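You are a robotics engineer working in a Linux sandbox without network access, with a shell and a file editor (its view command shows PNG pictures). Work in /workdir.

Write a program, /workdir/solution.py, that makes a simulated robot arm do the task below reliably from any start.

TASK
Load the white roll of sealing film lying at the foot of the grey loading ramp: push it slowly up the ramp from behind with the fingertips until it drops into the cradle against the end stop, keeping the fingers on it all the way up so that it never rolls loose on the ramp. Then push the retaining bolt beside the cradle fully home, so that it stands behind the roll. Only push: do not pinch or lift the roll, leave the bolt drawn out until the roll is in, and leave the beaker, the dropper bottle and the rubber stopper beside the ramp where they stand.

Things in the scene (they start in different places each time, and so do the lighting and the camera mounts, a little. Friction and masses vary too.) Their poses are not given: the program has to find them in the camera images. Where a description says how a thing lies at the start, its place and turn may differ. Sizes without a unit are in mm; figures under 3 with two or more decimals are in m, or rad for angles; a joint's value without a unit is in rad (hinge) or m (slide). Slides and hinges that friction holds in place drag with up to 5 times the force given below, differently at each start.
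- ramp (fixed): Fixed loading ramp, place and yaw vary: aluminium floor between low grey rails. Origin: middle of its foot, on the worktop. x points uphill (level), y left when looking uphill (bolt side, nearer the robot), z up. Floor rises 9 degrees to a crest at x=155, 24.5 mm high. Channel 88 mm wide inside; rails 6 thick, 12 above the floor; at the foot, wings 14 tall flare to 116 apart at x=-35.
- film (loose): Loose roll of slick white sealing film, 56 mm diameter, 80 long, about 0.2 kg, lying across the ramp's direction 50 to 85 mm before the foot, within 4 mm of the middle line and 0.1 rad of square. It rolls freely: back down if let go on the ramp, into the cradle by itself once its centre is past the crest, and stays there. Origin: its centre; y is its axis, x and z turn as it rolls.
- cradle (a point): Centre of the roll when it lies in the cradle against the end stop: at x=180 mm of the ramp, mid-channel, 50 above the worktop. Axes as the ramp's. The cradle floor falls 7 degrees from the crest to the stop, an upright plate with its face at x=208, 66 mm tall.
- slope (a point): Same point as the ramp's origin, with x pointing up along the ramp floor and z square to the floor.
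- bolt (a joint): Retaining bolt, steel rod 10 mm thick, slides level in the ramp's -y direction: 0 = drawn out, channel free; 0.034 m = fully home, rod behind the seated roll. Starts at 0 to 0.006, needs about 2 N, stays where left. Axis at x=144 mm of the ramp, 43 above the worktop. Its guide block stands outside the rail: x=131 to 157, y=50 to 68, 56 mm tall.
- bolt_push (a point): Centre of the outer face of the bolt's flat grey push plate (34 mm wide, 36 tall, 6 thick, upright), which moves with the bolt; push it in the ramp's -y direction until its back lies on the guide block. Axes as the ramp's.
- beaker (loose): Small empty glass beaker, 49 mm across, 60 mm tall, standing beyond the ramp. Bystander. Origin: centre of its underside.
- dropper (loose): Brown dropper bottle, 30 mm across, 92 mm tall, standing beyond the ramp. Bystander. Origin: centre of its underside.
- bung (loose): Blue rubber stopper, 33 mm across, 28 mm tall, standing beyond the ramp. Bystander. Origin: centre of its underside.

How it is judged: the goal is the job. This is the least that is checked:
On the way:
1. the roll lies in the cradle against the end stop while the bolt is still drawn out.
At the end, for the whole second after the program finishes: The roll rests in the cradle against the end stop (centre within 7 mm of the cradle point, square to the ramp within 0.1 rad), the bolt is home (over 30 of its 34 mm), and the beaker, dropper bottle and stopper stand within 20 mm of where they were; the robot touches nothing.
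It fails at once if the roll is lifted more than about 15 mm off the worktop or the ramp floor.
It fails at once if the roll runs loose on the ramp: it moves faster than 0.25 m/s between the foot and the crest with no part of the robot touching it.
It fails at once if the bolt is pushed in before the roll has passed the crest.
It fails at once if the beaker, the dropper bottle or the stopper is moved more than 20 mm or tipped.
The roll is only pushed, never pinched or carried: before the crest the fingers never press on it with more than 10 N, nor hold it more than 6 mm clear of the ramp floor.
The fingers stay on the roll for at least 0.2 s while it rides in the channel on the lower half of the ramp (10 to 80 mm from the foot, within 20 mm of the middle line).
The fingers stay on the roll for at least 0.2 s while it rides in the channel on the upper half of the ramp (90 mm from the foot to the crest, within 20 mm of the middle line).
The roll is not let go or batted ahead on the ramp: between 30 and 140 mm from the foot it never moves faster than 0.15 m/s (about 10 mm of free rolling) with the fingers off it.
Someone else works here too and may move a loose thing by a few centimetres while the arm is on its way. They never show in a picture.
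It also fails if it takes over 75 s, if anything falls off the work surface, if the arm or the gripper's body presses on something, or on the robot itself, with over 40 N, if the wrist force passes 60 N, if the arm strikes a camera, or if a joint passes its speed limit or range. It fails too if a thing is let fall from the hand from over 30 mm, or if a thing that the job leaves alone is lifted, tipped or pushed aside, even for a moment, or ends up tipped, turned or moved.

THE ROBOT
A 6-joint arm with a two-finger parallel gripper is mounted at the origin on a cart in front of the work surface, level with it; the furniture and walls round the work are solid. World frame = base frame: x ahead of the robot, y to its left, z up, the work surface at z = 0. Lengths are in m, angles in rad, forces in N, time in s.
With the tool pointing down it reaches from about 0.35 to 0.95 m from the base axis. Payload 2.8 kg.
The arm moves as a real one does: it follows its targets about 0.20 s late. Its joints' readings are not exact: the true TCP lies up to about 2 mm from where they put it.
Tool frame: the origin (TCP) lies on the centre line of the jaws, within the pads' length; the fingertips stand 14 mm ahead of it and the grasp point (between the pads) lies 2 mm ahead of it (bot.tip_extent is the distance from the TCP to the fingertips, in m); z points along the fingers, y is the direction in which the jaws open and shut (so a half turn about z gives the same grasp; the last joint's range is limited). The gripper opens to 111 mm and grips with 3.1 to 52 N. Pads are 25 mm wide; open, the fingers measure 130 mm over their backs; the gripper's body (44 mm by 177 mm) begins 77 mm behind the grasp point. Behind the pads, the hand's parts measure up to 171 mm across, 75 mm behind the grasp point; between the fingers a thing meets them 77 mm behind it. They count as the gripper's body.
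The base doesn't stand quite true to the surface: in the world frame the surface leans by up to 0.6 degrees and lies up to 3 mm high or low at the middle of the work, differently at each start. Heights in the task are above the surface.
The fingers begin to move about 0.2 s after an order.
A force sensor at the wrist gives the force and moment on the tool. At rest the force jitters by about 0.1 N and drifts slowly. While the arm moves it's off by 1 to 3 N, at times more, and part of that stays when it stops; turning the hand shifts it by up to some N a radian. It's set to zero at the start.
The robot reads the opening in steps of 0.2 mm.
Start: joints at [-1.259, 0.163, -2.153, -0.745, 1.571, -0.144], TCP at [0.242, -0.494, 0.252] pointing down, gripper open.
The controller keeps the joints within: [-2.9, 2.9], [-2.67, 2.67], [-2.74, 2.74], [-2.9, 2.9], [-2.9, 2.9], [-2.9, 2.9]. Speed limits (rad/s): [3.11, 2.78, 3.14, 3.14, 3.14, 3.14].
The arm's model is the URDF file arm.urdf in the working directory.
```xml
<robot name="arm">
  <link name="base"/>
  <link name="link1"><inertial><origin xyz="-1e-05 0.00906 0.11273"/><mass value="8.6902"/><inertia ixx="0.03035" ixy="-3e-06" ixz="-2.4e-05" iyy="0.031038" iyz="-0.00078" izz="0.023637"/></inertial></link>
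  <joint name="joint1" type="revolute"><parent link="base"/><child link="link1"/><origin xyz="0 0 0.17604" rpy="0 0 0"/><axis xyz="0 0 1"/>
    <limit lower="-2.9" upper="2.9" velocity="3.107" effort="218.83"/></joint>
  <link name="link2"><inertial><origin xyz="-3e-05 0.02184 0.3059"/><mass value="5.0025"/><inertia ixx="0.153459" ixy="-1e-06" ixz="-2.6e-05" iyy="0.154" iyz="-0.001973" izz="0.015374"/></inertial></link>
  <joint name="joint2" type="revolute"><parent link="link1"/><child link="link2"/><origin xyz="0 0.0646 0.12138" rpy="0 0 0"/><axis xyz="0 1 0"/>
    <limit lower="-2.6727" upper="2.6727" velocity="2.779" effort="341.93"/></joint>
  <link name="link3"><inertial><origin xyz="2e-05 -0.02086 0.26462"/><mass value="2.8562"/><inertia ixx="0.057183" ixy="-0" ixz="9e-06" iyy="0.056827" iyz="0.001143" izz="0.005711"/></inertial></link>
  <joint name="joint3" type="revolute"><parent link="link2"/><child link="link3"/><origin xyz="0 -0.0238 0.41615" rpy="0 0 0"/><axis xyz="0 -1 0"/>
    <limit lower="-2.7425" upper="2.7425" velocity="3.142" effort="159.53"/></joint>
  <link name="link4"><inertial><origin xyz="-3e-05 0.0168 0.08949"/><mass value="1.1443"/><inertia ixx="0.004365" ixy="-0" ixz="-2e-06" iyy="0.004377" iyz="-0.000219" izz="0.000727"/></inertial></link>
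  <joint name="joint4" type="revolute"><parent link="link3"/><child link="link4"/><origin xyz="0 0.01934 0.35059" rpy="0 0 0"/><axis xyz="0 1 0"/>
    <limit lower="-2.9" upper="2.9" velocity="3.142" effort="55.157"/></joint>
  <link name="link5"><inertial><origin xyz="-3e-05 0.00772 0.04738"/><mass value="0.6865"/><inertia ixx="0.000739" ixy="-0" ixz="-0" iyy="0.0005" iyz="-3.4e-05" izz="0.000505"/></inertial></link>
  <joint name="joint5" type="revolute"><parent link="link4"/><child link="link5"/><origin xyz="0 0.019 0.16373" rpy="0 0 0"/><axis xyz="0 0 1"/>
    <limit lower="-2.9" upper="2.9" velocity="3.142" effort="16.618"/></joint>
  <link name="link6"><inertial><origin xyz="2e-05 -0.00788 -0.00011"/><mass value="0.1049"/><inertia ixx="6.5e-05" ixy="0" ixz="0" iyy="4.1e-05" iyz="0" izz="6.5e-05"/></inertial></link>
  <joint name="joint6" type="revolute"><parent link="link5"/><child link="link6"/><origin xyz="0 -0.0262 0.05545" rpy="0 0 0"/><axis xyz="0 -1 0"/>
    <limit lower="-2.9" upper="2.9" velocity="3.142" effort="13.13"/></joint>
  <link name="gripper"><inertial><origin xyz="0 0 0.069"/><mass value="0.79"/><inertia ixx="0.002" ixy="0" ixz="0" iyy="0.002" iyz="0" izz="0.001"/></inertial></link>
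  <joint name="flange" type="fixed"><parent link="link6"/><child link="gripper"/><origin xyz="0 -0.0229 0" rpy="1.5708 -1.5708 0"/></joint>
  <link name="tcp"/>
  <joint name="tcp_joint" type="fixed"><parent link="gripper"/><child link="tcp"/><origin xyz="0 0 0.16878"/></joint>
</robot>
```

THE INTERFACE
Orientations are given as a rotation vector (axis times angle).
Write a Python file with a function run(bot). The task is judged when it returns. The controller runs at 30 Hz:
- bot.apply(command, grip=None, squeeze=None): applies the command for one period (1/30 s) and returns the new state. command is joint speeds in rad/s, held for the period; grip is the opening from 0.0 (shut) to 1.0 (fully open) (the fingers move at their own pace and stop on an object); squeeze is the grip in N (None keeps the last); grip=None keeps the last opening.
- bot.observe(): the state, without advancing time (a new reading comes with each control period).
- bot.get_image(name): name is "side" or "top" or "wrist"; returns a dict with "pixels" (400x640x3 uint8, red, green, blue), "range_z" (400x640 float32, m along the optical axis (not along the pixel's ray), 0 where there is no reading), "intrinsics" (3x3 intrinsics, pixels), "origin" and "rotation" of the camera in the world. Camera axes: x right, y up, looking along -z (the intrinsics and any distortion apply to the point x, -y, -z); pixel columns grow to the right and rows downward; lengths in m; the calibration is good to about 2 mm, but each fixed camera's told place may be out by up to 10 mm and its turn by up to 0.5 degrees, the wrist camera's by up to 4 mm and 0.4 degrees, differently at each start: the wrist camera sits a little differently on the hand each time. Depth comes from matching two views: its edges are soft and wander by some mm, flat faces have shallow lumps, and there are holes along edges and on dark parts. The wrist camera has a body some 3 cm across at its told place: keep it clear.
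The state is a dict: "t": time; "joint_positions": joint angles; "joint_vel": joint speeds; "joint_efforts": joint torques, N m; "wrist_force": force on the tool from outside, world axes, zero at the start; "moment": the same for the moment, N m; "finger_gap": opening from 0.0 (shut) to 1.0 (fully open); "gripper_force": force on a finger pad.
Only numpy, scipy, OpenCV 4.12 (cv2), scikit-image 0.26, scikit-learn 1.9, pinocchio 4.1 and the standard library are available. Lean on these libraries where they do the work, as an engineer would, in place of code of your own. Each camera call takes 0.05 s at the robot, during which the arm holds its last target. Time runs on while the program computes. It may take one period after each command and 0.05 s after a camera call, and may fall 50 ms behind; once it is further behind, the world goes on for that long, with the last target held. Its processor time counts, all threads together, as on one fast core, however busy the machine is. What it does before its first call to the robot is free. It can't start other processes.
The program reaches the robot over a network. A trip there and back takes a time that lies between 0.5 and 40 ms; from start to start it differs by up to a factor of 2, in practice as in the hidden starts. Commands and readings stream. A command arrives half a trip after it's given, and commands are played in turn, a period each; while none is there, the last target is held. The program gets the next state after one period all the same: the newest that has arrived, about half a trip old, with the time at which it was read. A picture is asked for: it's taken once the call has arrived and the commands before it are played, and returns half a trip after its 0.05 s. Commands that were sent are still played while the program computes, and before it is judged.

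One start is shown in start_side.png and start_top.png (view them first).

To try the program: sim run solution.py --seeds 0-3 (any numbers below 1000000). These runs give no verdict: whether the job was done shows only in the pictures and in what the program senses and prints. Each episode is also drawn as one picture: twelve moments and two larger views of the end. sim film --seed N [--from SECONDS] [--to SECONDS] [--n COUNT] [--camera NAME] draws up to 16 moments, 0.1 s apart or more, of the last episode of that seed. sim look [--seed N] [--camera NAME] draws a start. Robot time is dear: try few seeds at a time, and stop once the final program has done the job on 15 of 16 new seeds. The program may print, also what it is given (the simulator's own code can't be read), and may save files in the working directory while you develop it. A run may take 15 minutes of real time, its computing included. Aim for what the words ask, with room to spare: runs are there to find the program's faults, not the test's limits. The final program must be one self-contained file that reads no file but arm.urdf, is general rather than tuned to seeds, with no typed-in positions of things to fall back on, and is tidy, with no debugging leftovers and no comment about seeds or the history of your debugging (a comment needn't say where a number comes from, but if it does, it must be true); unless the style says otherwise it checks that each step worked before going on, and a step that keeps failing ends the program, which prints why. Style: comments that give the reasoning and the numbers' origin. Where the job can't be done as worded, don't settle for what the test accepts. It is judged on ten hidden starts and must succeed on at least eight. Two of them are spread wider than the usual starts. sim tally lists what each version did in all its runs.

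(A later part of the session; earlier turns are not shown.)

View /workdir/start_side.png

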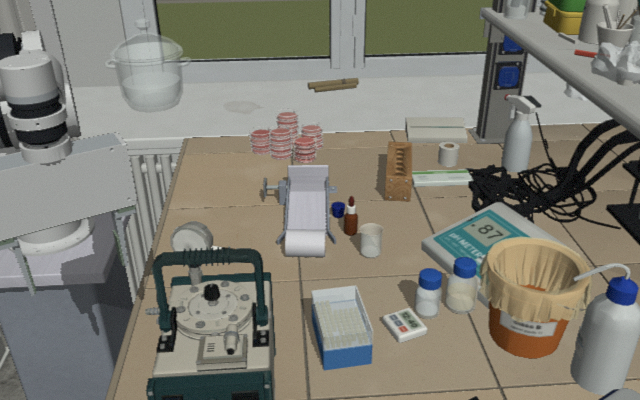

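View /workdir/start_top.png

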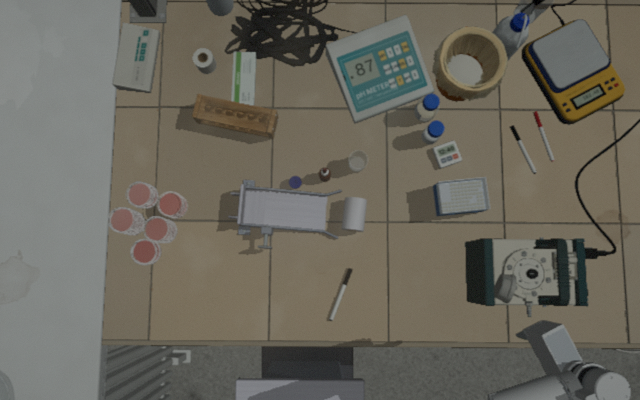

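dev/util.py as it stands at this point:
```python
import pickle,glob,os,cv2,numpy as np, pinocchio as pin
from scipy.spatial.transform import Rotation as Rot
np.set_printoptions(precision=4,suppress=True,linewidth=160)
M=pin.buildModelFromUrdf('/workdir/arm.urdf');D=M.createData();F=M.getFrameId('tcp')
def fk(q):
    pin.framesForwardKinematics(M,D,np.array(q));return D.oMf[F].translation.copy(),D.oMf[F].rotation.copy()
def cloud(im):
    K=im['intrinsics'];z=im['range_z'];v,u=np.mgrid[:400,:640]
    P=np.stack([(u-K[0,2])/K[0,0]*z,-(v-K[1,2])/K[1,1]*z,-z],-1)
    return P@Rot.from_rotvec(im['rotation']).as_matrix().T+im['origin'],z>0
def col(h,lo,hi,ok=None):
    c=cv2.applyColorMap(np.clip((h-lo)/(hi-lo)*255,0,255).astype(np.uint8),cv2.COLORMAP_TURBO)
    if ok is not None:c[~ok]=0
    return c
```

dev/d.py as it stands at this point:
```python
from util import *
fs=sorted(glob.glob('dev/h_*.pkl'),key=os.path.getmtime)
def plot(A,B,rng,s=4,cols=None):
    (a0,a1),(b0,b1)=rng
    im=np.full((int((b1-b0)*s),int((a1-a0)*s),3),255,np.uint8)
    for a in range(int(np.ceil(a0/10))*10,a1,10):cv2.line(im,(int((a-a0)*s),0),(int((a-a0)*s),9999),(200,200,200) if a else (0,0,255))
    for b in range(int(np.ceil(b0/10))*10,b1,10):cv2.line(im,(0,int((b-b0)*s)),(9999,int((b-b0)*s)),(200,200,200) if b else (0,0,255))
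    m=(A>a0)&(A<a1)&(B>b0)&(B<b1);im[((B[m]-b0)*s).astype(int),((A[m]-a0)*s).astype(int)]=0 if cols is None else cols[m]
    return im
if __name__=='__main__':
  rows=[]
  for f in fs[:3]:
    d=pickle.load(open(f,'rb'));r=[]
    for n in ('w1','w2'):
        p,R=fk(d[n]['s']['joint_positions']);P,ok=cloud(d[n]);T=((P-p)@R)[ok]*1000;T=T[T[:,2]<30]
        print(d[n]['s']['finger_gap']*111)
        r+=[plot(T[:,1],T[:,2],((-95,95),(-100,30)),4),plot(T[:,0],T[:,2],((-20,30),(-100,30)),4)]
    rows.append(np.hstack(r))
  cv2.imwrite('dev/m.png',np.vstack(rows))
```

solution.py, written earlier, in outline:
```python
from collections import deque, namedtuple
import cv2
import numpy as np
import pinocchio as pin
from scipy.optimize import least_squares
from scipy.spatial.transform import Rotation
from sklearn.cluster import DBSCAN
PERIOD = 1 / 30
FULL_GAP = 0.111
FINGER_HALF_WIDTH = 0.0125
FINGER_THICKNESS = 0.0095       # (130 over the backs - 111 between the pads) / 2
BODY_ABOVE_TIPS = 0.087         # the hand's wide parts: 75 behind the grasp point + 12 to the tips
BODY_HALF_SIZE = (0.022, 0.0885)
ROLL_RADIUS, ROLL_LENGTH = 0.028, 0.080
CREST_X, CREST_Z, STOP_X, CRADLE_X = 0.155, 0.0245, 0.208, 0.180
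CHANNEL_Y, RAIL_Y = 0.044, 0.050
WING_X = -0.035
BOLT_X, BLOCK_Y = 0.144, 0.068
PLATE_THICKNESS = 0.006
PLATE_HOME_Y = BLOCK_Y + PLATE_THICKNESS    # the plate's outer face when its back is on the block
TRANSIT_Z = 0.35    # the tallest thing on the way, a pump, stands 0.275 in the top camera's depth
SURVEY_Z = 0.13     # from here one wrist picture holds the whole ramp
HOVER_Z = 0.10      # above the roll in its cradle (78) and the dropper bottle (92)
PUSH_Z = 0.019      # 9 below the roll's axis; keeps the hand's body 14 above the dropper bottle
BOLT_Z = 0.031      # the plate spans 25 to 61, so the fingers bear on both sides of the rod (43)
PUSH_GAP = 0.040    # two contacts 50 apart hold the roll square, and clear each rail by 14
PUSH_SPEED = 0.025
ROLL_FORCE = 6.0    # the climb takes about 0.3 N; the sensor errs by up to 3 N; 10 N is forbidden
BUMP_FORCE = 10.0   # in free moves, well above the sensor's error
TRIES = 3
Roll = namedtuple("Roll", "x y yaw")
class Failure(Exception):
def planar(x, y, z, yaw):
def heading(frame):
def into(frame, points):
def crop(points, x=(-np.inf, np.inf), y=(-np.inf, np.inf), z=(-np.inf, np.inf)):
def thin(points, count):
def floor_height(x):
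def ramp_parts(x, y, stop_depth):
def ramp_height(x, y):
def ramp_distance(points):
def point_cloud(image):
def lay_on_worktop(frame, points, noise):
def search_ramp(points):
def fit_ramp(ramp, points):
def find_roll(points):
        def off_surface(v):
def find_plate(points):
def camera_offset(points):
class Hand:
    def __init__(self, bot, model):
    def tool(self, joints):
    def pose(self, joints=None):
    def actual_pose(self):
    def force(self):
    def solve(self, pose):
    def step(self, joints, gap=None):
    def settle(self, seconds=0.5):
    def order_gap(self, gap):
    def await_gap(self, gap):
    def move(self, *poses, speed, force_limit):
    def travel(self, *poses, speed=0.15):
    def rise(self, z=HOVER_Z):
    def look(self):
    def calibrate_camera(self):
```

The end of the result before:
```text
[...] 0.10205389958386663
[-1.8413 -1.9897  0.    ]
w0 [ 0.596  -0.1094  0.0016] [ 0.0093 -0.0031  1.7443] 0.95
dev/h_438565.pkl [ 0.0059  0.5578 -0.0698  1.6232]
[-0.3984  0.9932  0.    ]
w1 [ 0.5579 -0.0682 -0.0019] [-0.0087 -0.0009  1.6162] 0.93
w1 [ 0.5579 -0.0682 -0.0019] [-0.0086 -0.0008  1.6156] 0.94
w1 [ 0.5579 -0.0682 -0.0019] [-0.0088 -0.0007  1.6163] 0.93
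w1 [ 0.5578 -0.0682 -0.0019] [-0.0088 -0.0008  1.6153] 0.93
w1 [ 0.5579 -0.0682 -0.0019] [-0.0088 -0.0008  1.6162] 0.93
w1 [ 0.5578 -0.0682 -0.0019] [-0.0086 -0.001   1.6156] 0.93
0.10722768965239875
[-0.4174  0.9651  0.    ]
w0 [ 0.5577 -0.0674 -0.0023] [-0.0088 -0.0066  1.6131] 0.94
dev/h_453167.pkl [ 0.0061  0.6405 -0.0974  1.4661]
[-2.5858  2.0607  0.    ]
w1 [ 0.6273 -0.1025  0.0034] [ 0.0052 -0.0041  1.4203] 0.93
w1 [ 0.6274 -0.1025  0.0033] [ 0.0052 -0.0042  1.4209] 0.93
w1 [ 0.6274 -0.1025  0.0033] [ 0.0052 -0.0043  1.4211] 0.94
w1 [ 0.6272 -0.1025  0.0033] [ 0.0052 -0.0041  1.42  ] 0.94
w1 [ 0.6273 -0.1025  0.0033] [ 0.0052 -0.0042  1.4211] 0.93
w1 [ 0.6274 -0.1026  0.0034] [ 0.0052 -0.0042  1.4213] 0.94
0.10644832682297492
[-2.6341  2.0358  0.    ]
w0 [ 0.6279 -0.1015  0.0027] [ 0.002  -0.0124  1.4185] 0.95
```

```bash
cd /workdir; cat solution.py dev/rec.py > dev/t2.py; sim run dev/t2.py --seeds 0-3
```

```text
seed 0: ran (40.79 s, 0.63 s of it while the program computed)
  peaks (forces smoothed over 0.04 s; joint_speed as a share of its limit): {'wrist_N': 20.21, 'joint_speed': 0.27}
  printed:
    ramp at [ 0.627 -0.102  0.003], yaw 1.419, 94% of its points fit
    [-0.00271273  0.00210033  0.        ]
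    roll at x -57, y 2 mm, yaw 0.04
    roll at x -57, y 2 mm, yaw 0.04
    True
    roll at x 20, y 3 mm, yaw 0.01
    True
    roll at x 180, y 4 mm, yaw -0.00
    roll at x 180, y 4 mm, yaw 0.00
    plate 0.10682021949808576
    True
    False [ 0.14696585  0.08618472  0.03079734 -1.56595581]
    roll at x 180, y 3 mm, yaw 0.00
    plate 0.07322401883788723
    tag 453167 t 39.4417
seed 1: ran (40.78 s, 0.72 s of it while the program computed)
  peaks (forces smoothed over 0.04 s; joint_speed as a share of its limit): {'wrist_N': 14.97, 'joint_speed': 0.26}
  printed:
    ramp at [ 0.596 -0.11   0.002], yaw 1.746, 94% of its points fit
    [-0.00179848 -0.00205008  0.        ]
    roll at x -74, y -2 mm, yaw -0.02
    roll at x -74, y -2 mm, yaw -0.02
    True
    roll at x 19, y -2 mm, yaw 0.00
    True
    roll at x 181, y -1 mm, yaw 0.00
    roll at x 180, y -0 mm, yaw -0.00
    plate 0.10201240011359172
    True
    False [ 0.14371175  0.08654266  0.03141874 -1.57074926]
    roll at x 180, y -0 mm, yaw -0.00
    plate 0.07346431120633333
    tag 459026 t 39.425
seed 2: ran (39.84 s, 0.65 s of it while the program computed)
  peaks (forces smoothed over 0.04 s; joint_speed as a share of its limit): {'wrist_N': 16.24, 'joint_speed': 0.26}
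  printed:
    ramp at [ 0.64  -0.171 -0.001], yaw 1.442, 94% of its points fit
    [-0.0031838   0.00122552  0.        ]
    roll at x -64, y 0 mm, yaw -0.09
    roll at x -64, y 1 mm, yaw -0.09
    True
    roll at x 19, y -3 mm, yaw -0.00
    True
    roll at x 180, y -1 mm, yaw -0.00
    roll at x 180, y -2 mm, yaw -0.00
    plate 0.10504113100437311
    True
    False [ 0.14387336  0.08753129  0.03145262 -1.57139706]
    roll at x 179, y -0 mm, yaw -0.00
    plate 0.07494749686418128
    tag 435086 t 38.4333
seed 3: ran (41.02 s, 0.46 s of it while the program computed)
  peaks (forces smoothed over 0.04 s; joint_speed as a share of its limit): {'wrist_N': 12.24, 'joint_speed': 0.27}
  printed:
    ramp at [ 0.558 -0.068 -0.002], yaw 1.615, 94% of its points fit
    [-0.00043212  0.00101041  0.        ]
    roll at x -82, y -2 mm, yaw -0.07
    roll at x -82, y -2 mm, yaw -0.07
    True
    roll at x 20, y -4 mm, yaw -0.00
    True
    roll at x 180, y -2 mm, yaw 0.00
    roll at x 180, y -3 mm, yaw -0.00
    plate 0.10752879843165758
    True
    False [ 0.14393264  0.08674434  0.03136045 -1.57083346]
    roll at x 180, y 0 mm, yaw 0.00
    plate 0.07383211524671472
    tag 438565 t 39.6667
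seed 0 drawn, picture: /workdir/pics/film_20_0.png
seed 1 drawn, picture: /workdir/pics/film_20_1.png
seed 2 drawn, picture: /workdir/pics/film_20_2.png
seed 3 drawn, picture: /workdir/pics/film_20_3.png
4 run
```

```bash
cd /workdir; cat > dev/tr.py <<'E'
from util import *
import sys
def trace(tag):
    d=pickle.load(open('dev/r_%s.pkl'%tag,'rb'));T=d['frame'];R=T[:3,:3]
    t=np.array([s['t'] for c,s in d['log']]);f=np.array([s['wrist_force'] for c,s in d['log']])@R
    p=np.array([(lambda p,r:p+r[:,2]*.014)(*fk(s['joint_positions'])) for c,s in d['log']]);p=(p-T[:3,3])@R
    g=np.array([s['finger_gap'] for c,s in d['log']])
    return t,p,f,g
if __name__=='__main__':
  rows=[]
  for tag in sys.argv[1:]:
    t,p,f,g=trace(tag);W=1900;H=380;im=np.full((H,W,3),255,np.uint8);X=t/t[-1]*(W-1)
    for s in range(0,int(t[-1]),2):x=int(s/t[-1]*W);cv2.line(im,(x,0),(x,H),(220,)*3);cv2.putText(im,str(s),(x,H-3),0,.4,(0,0,0))
    for v in range(-10,30,5):cv2.line(im,(0,280-v*10),(W,280-v*10),(220,)*3 if v else (0,0,0))
    for k,c in enumerate([(0,0,255),(0,160,0),(255,0,0)]):
        cv2.polylines(im,[np.c_[X,280-f[:,k]*10].astype(np.int32)],0,c,2)
        cv2.polylines(im,[np.c_[X,280-p[:,k]*700].astype(np.int32)],0,c,1)
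    cv2.polylines(im,[np.c_[X,280-g*100].astype(np.int32)],0,(0,0,0),1)
    rows.append(im)
  cv2.imwrite('dev/m.png',np.vstack(rows))
E
python3 dev/tr.py 453167 459026 435086 438565; sim film --seed 2 --from 11 --to 28 --n 16 --camera wrist
```

View /workdir/dev/m.png

View /workdir/pics/film_20_2.png

```text
picture: /workdir/pics/part_0_2.png
```

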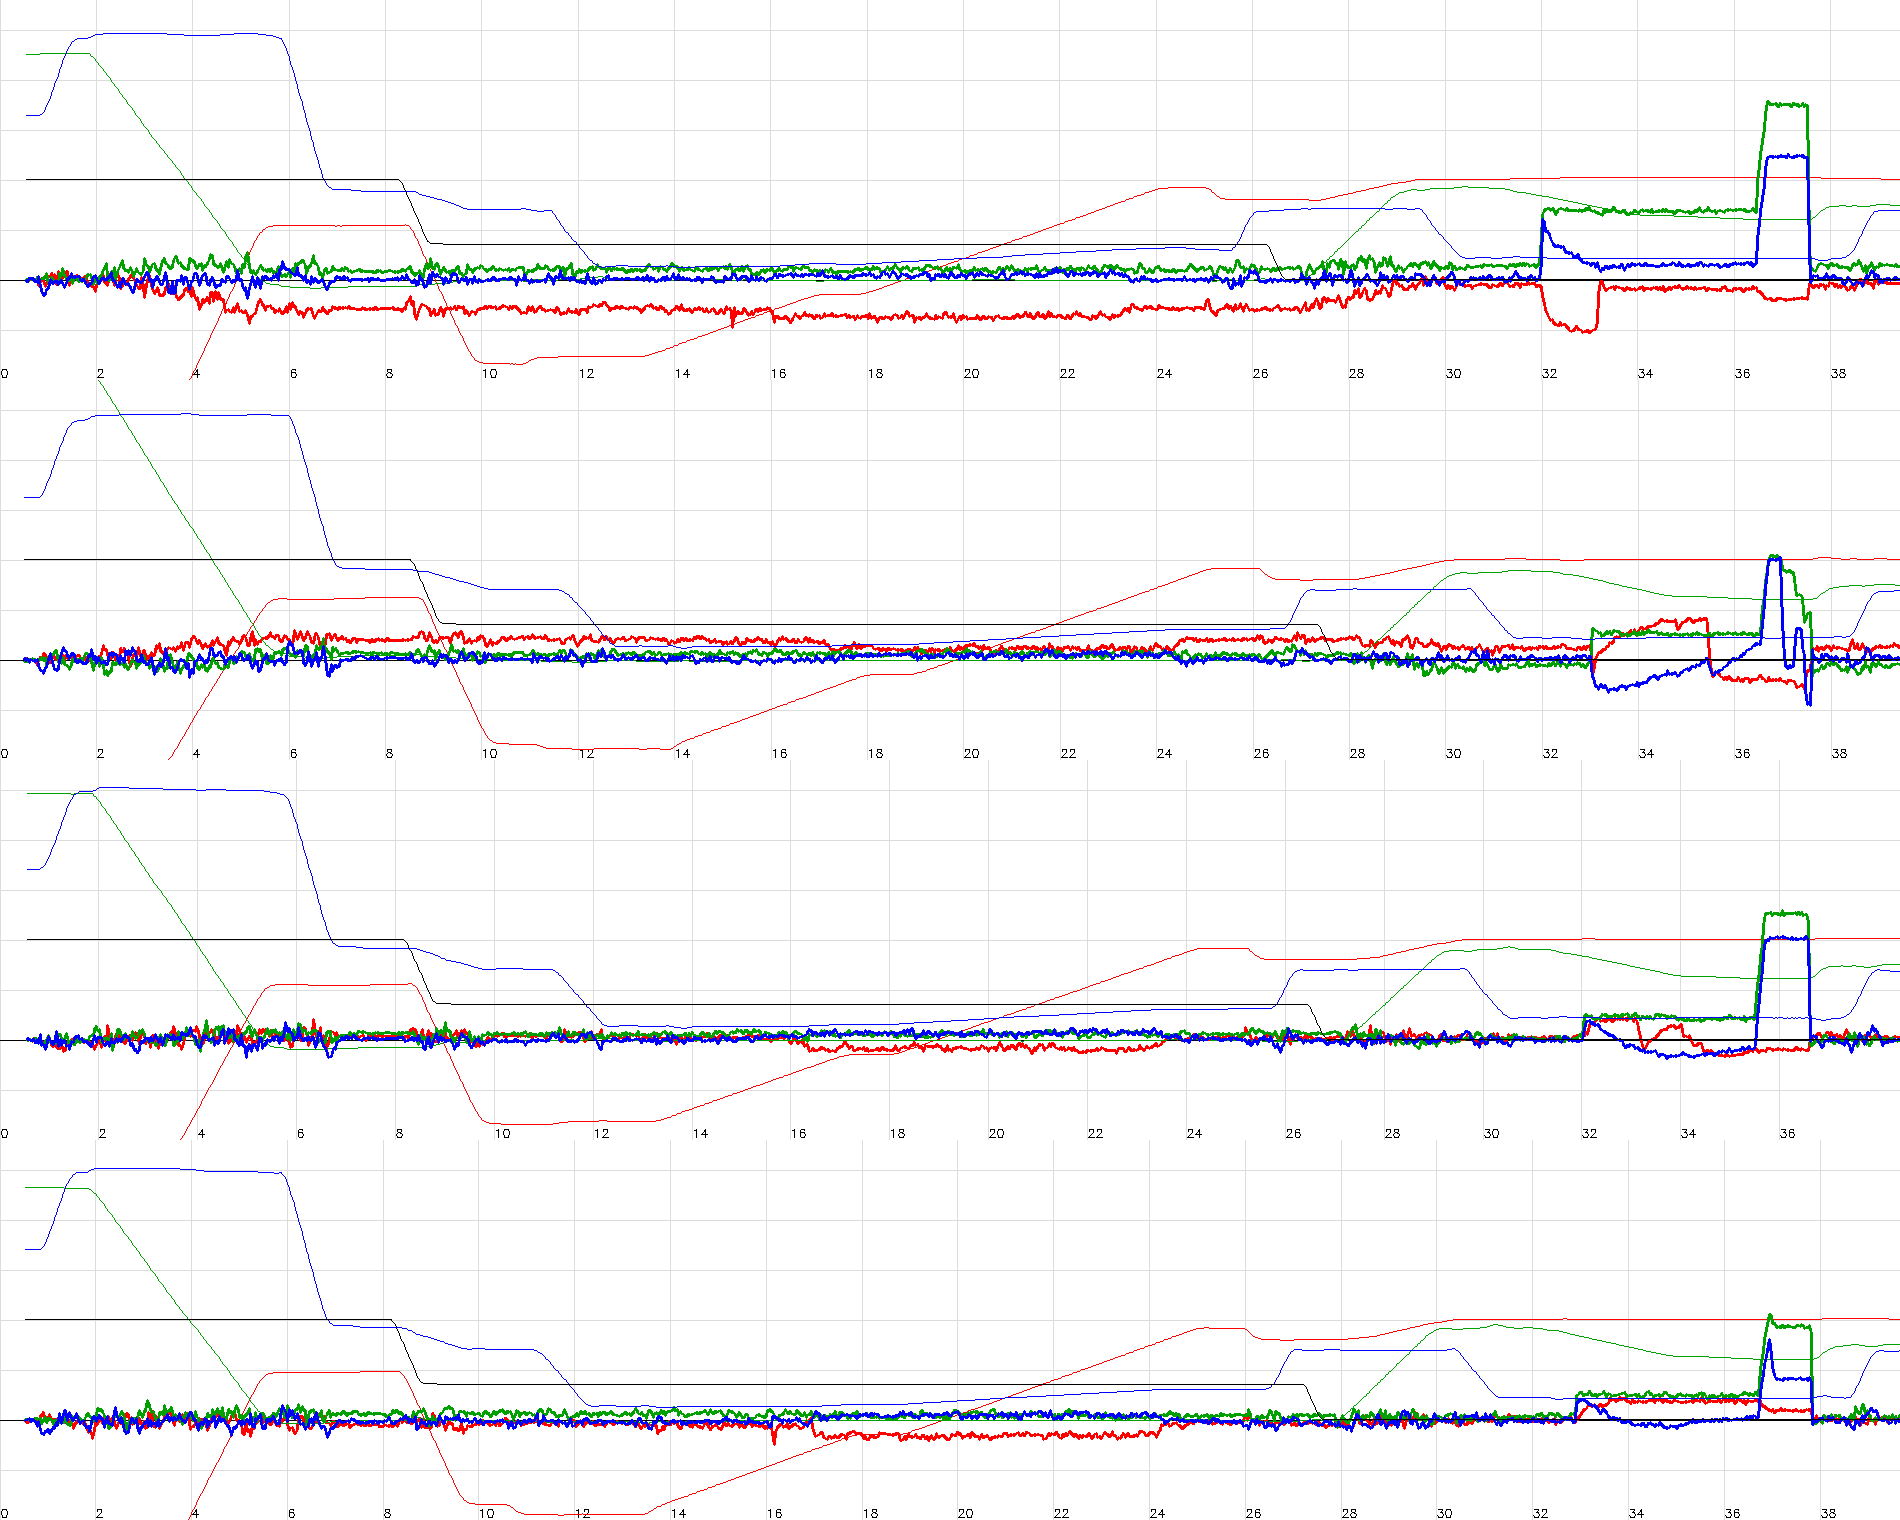

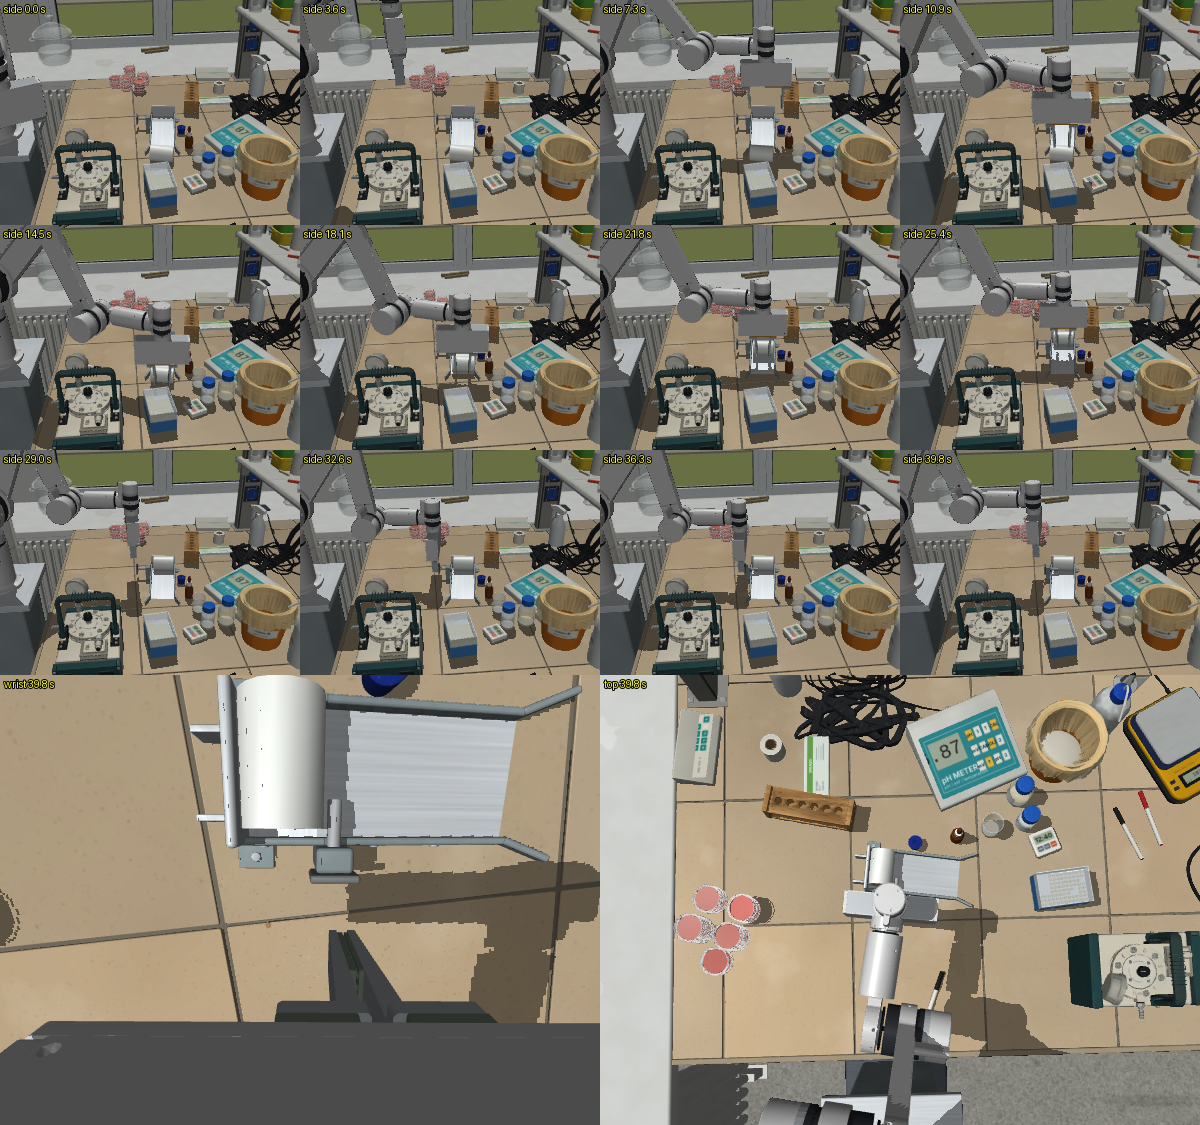

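```bash
cd /workdir; cat > dev/f.py <<'E'
from util import *
import sys;sys.path.insert(0,'/workdir')
import solution as S
from d import plot
for f in sorted(glob.glob('dev/g_*.pkl'),key=os.path.getmtime)[:12]:
    d=pickle.load(open(f,'rb'));P=S.point_cloud(d['top'])
    b=S.crop(P,(.48,.66),(-.36,-.29),(.04,.1));c=S.crop(P,(.7,.775),(-.35,-.27),(.04,.2));e=S.crop(P,(.785,.85),(-.35,-.27),(.04,.2))
    print(np.percentile(b[:,1],98),np.percentile(b[:,0],[2,98]),np.percentile(c[:,2],95),np.percentile(e[:,2],95))
d=pickle.load(open('dev/r_435086.pkl','rb'));T=pin.SE3(d['frame'])
print([(n,i) for n,i,_ in d['ims']])
p=S.into(T,S.point_cloud(d['ims'][3][2]))*1000;p=p[(p[:,2]>5)&(p[:,2]<125)]
c=col(p[:,2][:,None],0,120)[:,0]
cv2.imwrite('dev/m.png',np.hstack([plot(p[:,0],p[:,1],((-220,50),(-200,90)),3,c),plot(p[:,1],-p[:,2],((-200,90),(-200,90)),3)]))
E
python3 dev/f.py
```

View /workdir/dev/m.png

View /workdir/pics/part_0_2.png

```text
-0.3271511601948277 [0.557  0.6323] 0.08219418202606747 0.11090184081695248
-0.3394678971841331 [0.5674 0.6422] 0.08916728336834948 0.1023857176805117
-0.33865853486684633 [0.5696 0.6419] 0.0870188221384669 0.10225876955496278
-0.34656341478712277 [0.5637 0.639 ] 0.0920712849220334 0.10396835449682618
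-0.33694238744723903 [0.5623 0.6352] 0.07890246823842473 0.0889627664828817
-0.333900955865773 [0.5515 0.63  ] 0.07848837574052223 0.09276828864013678
-0.3330223521707879 [0.5651 0.6439] 0.0919960514870311 0.10459145158530338
-0.3409394819845092 [0.5655 0.6414] 0.08973474817805246 0.10032684974569976
-0.34098521951393473 [0.5588 0.6386] 0.09347663164874805 0.1072569982163023
-0.33184859866397715 [0.5709 0.6524] 0.09389395436057117 0.10370766633170918
-0.33153619774435206 [0.5626 0.6397] 0.08528461814605275 0.09854082123424779
-0.33658758720184345 [0.5524 0.6272] 0.08882721085767555 0.10130174042022409
[('top', 0), ('wrist', 202), ('wrist', 217), ('wrist', 287), ('wrist', 360), ('wrist', 504), ('wrist', 717), ('wrist', 775), ('wrist', 1123)]
```

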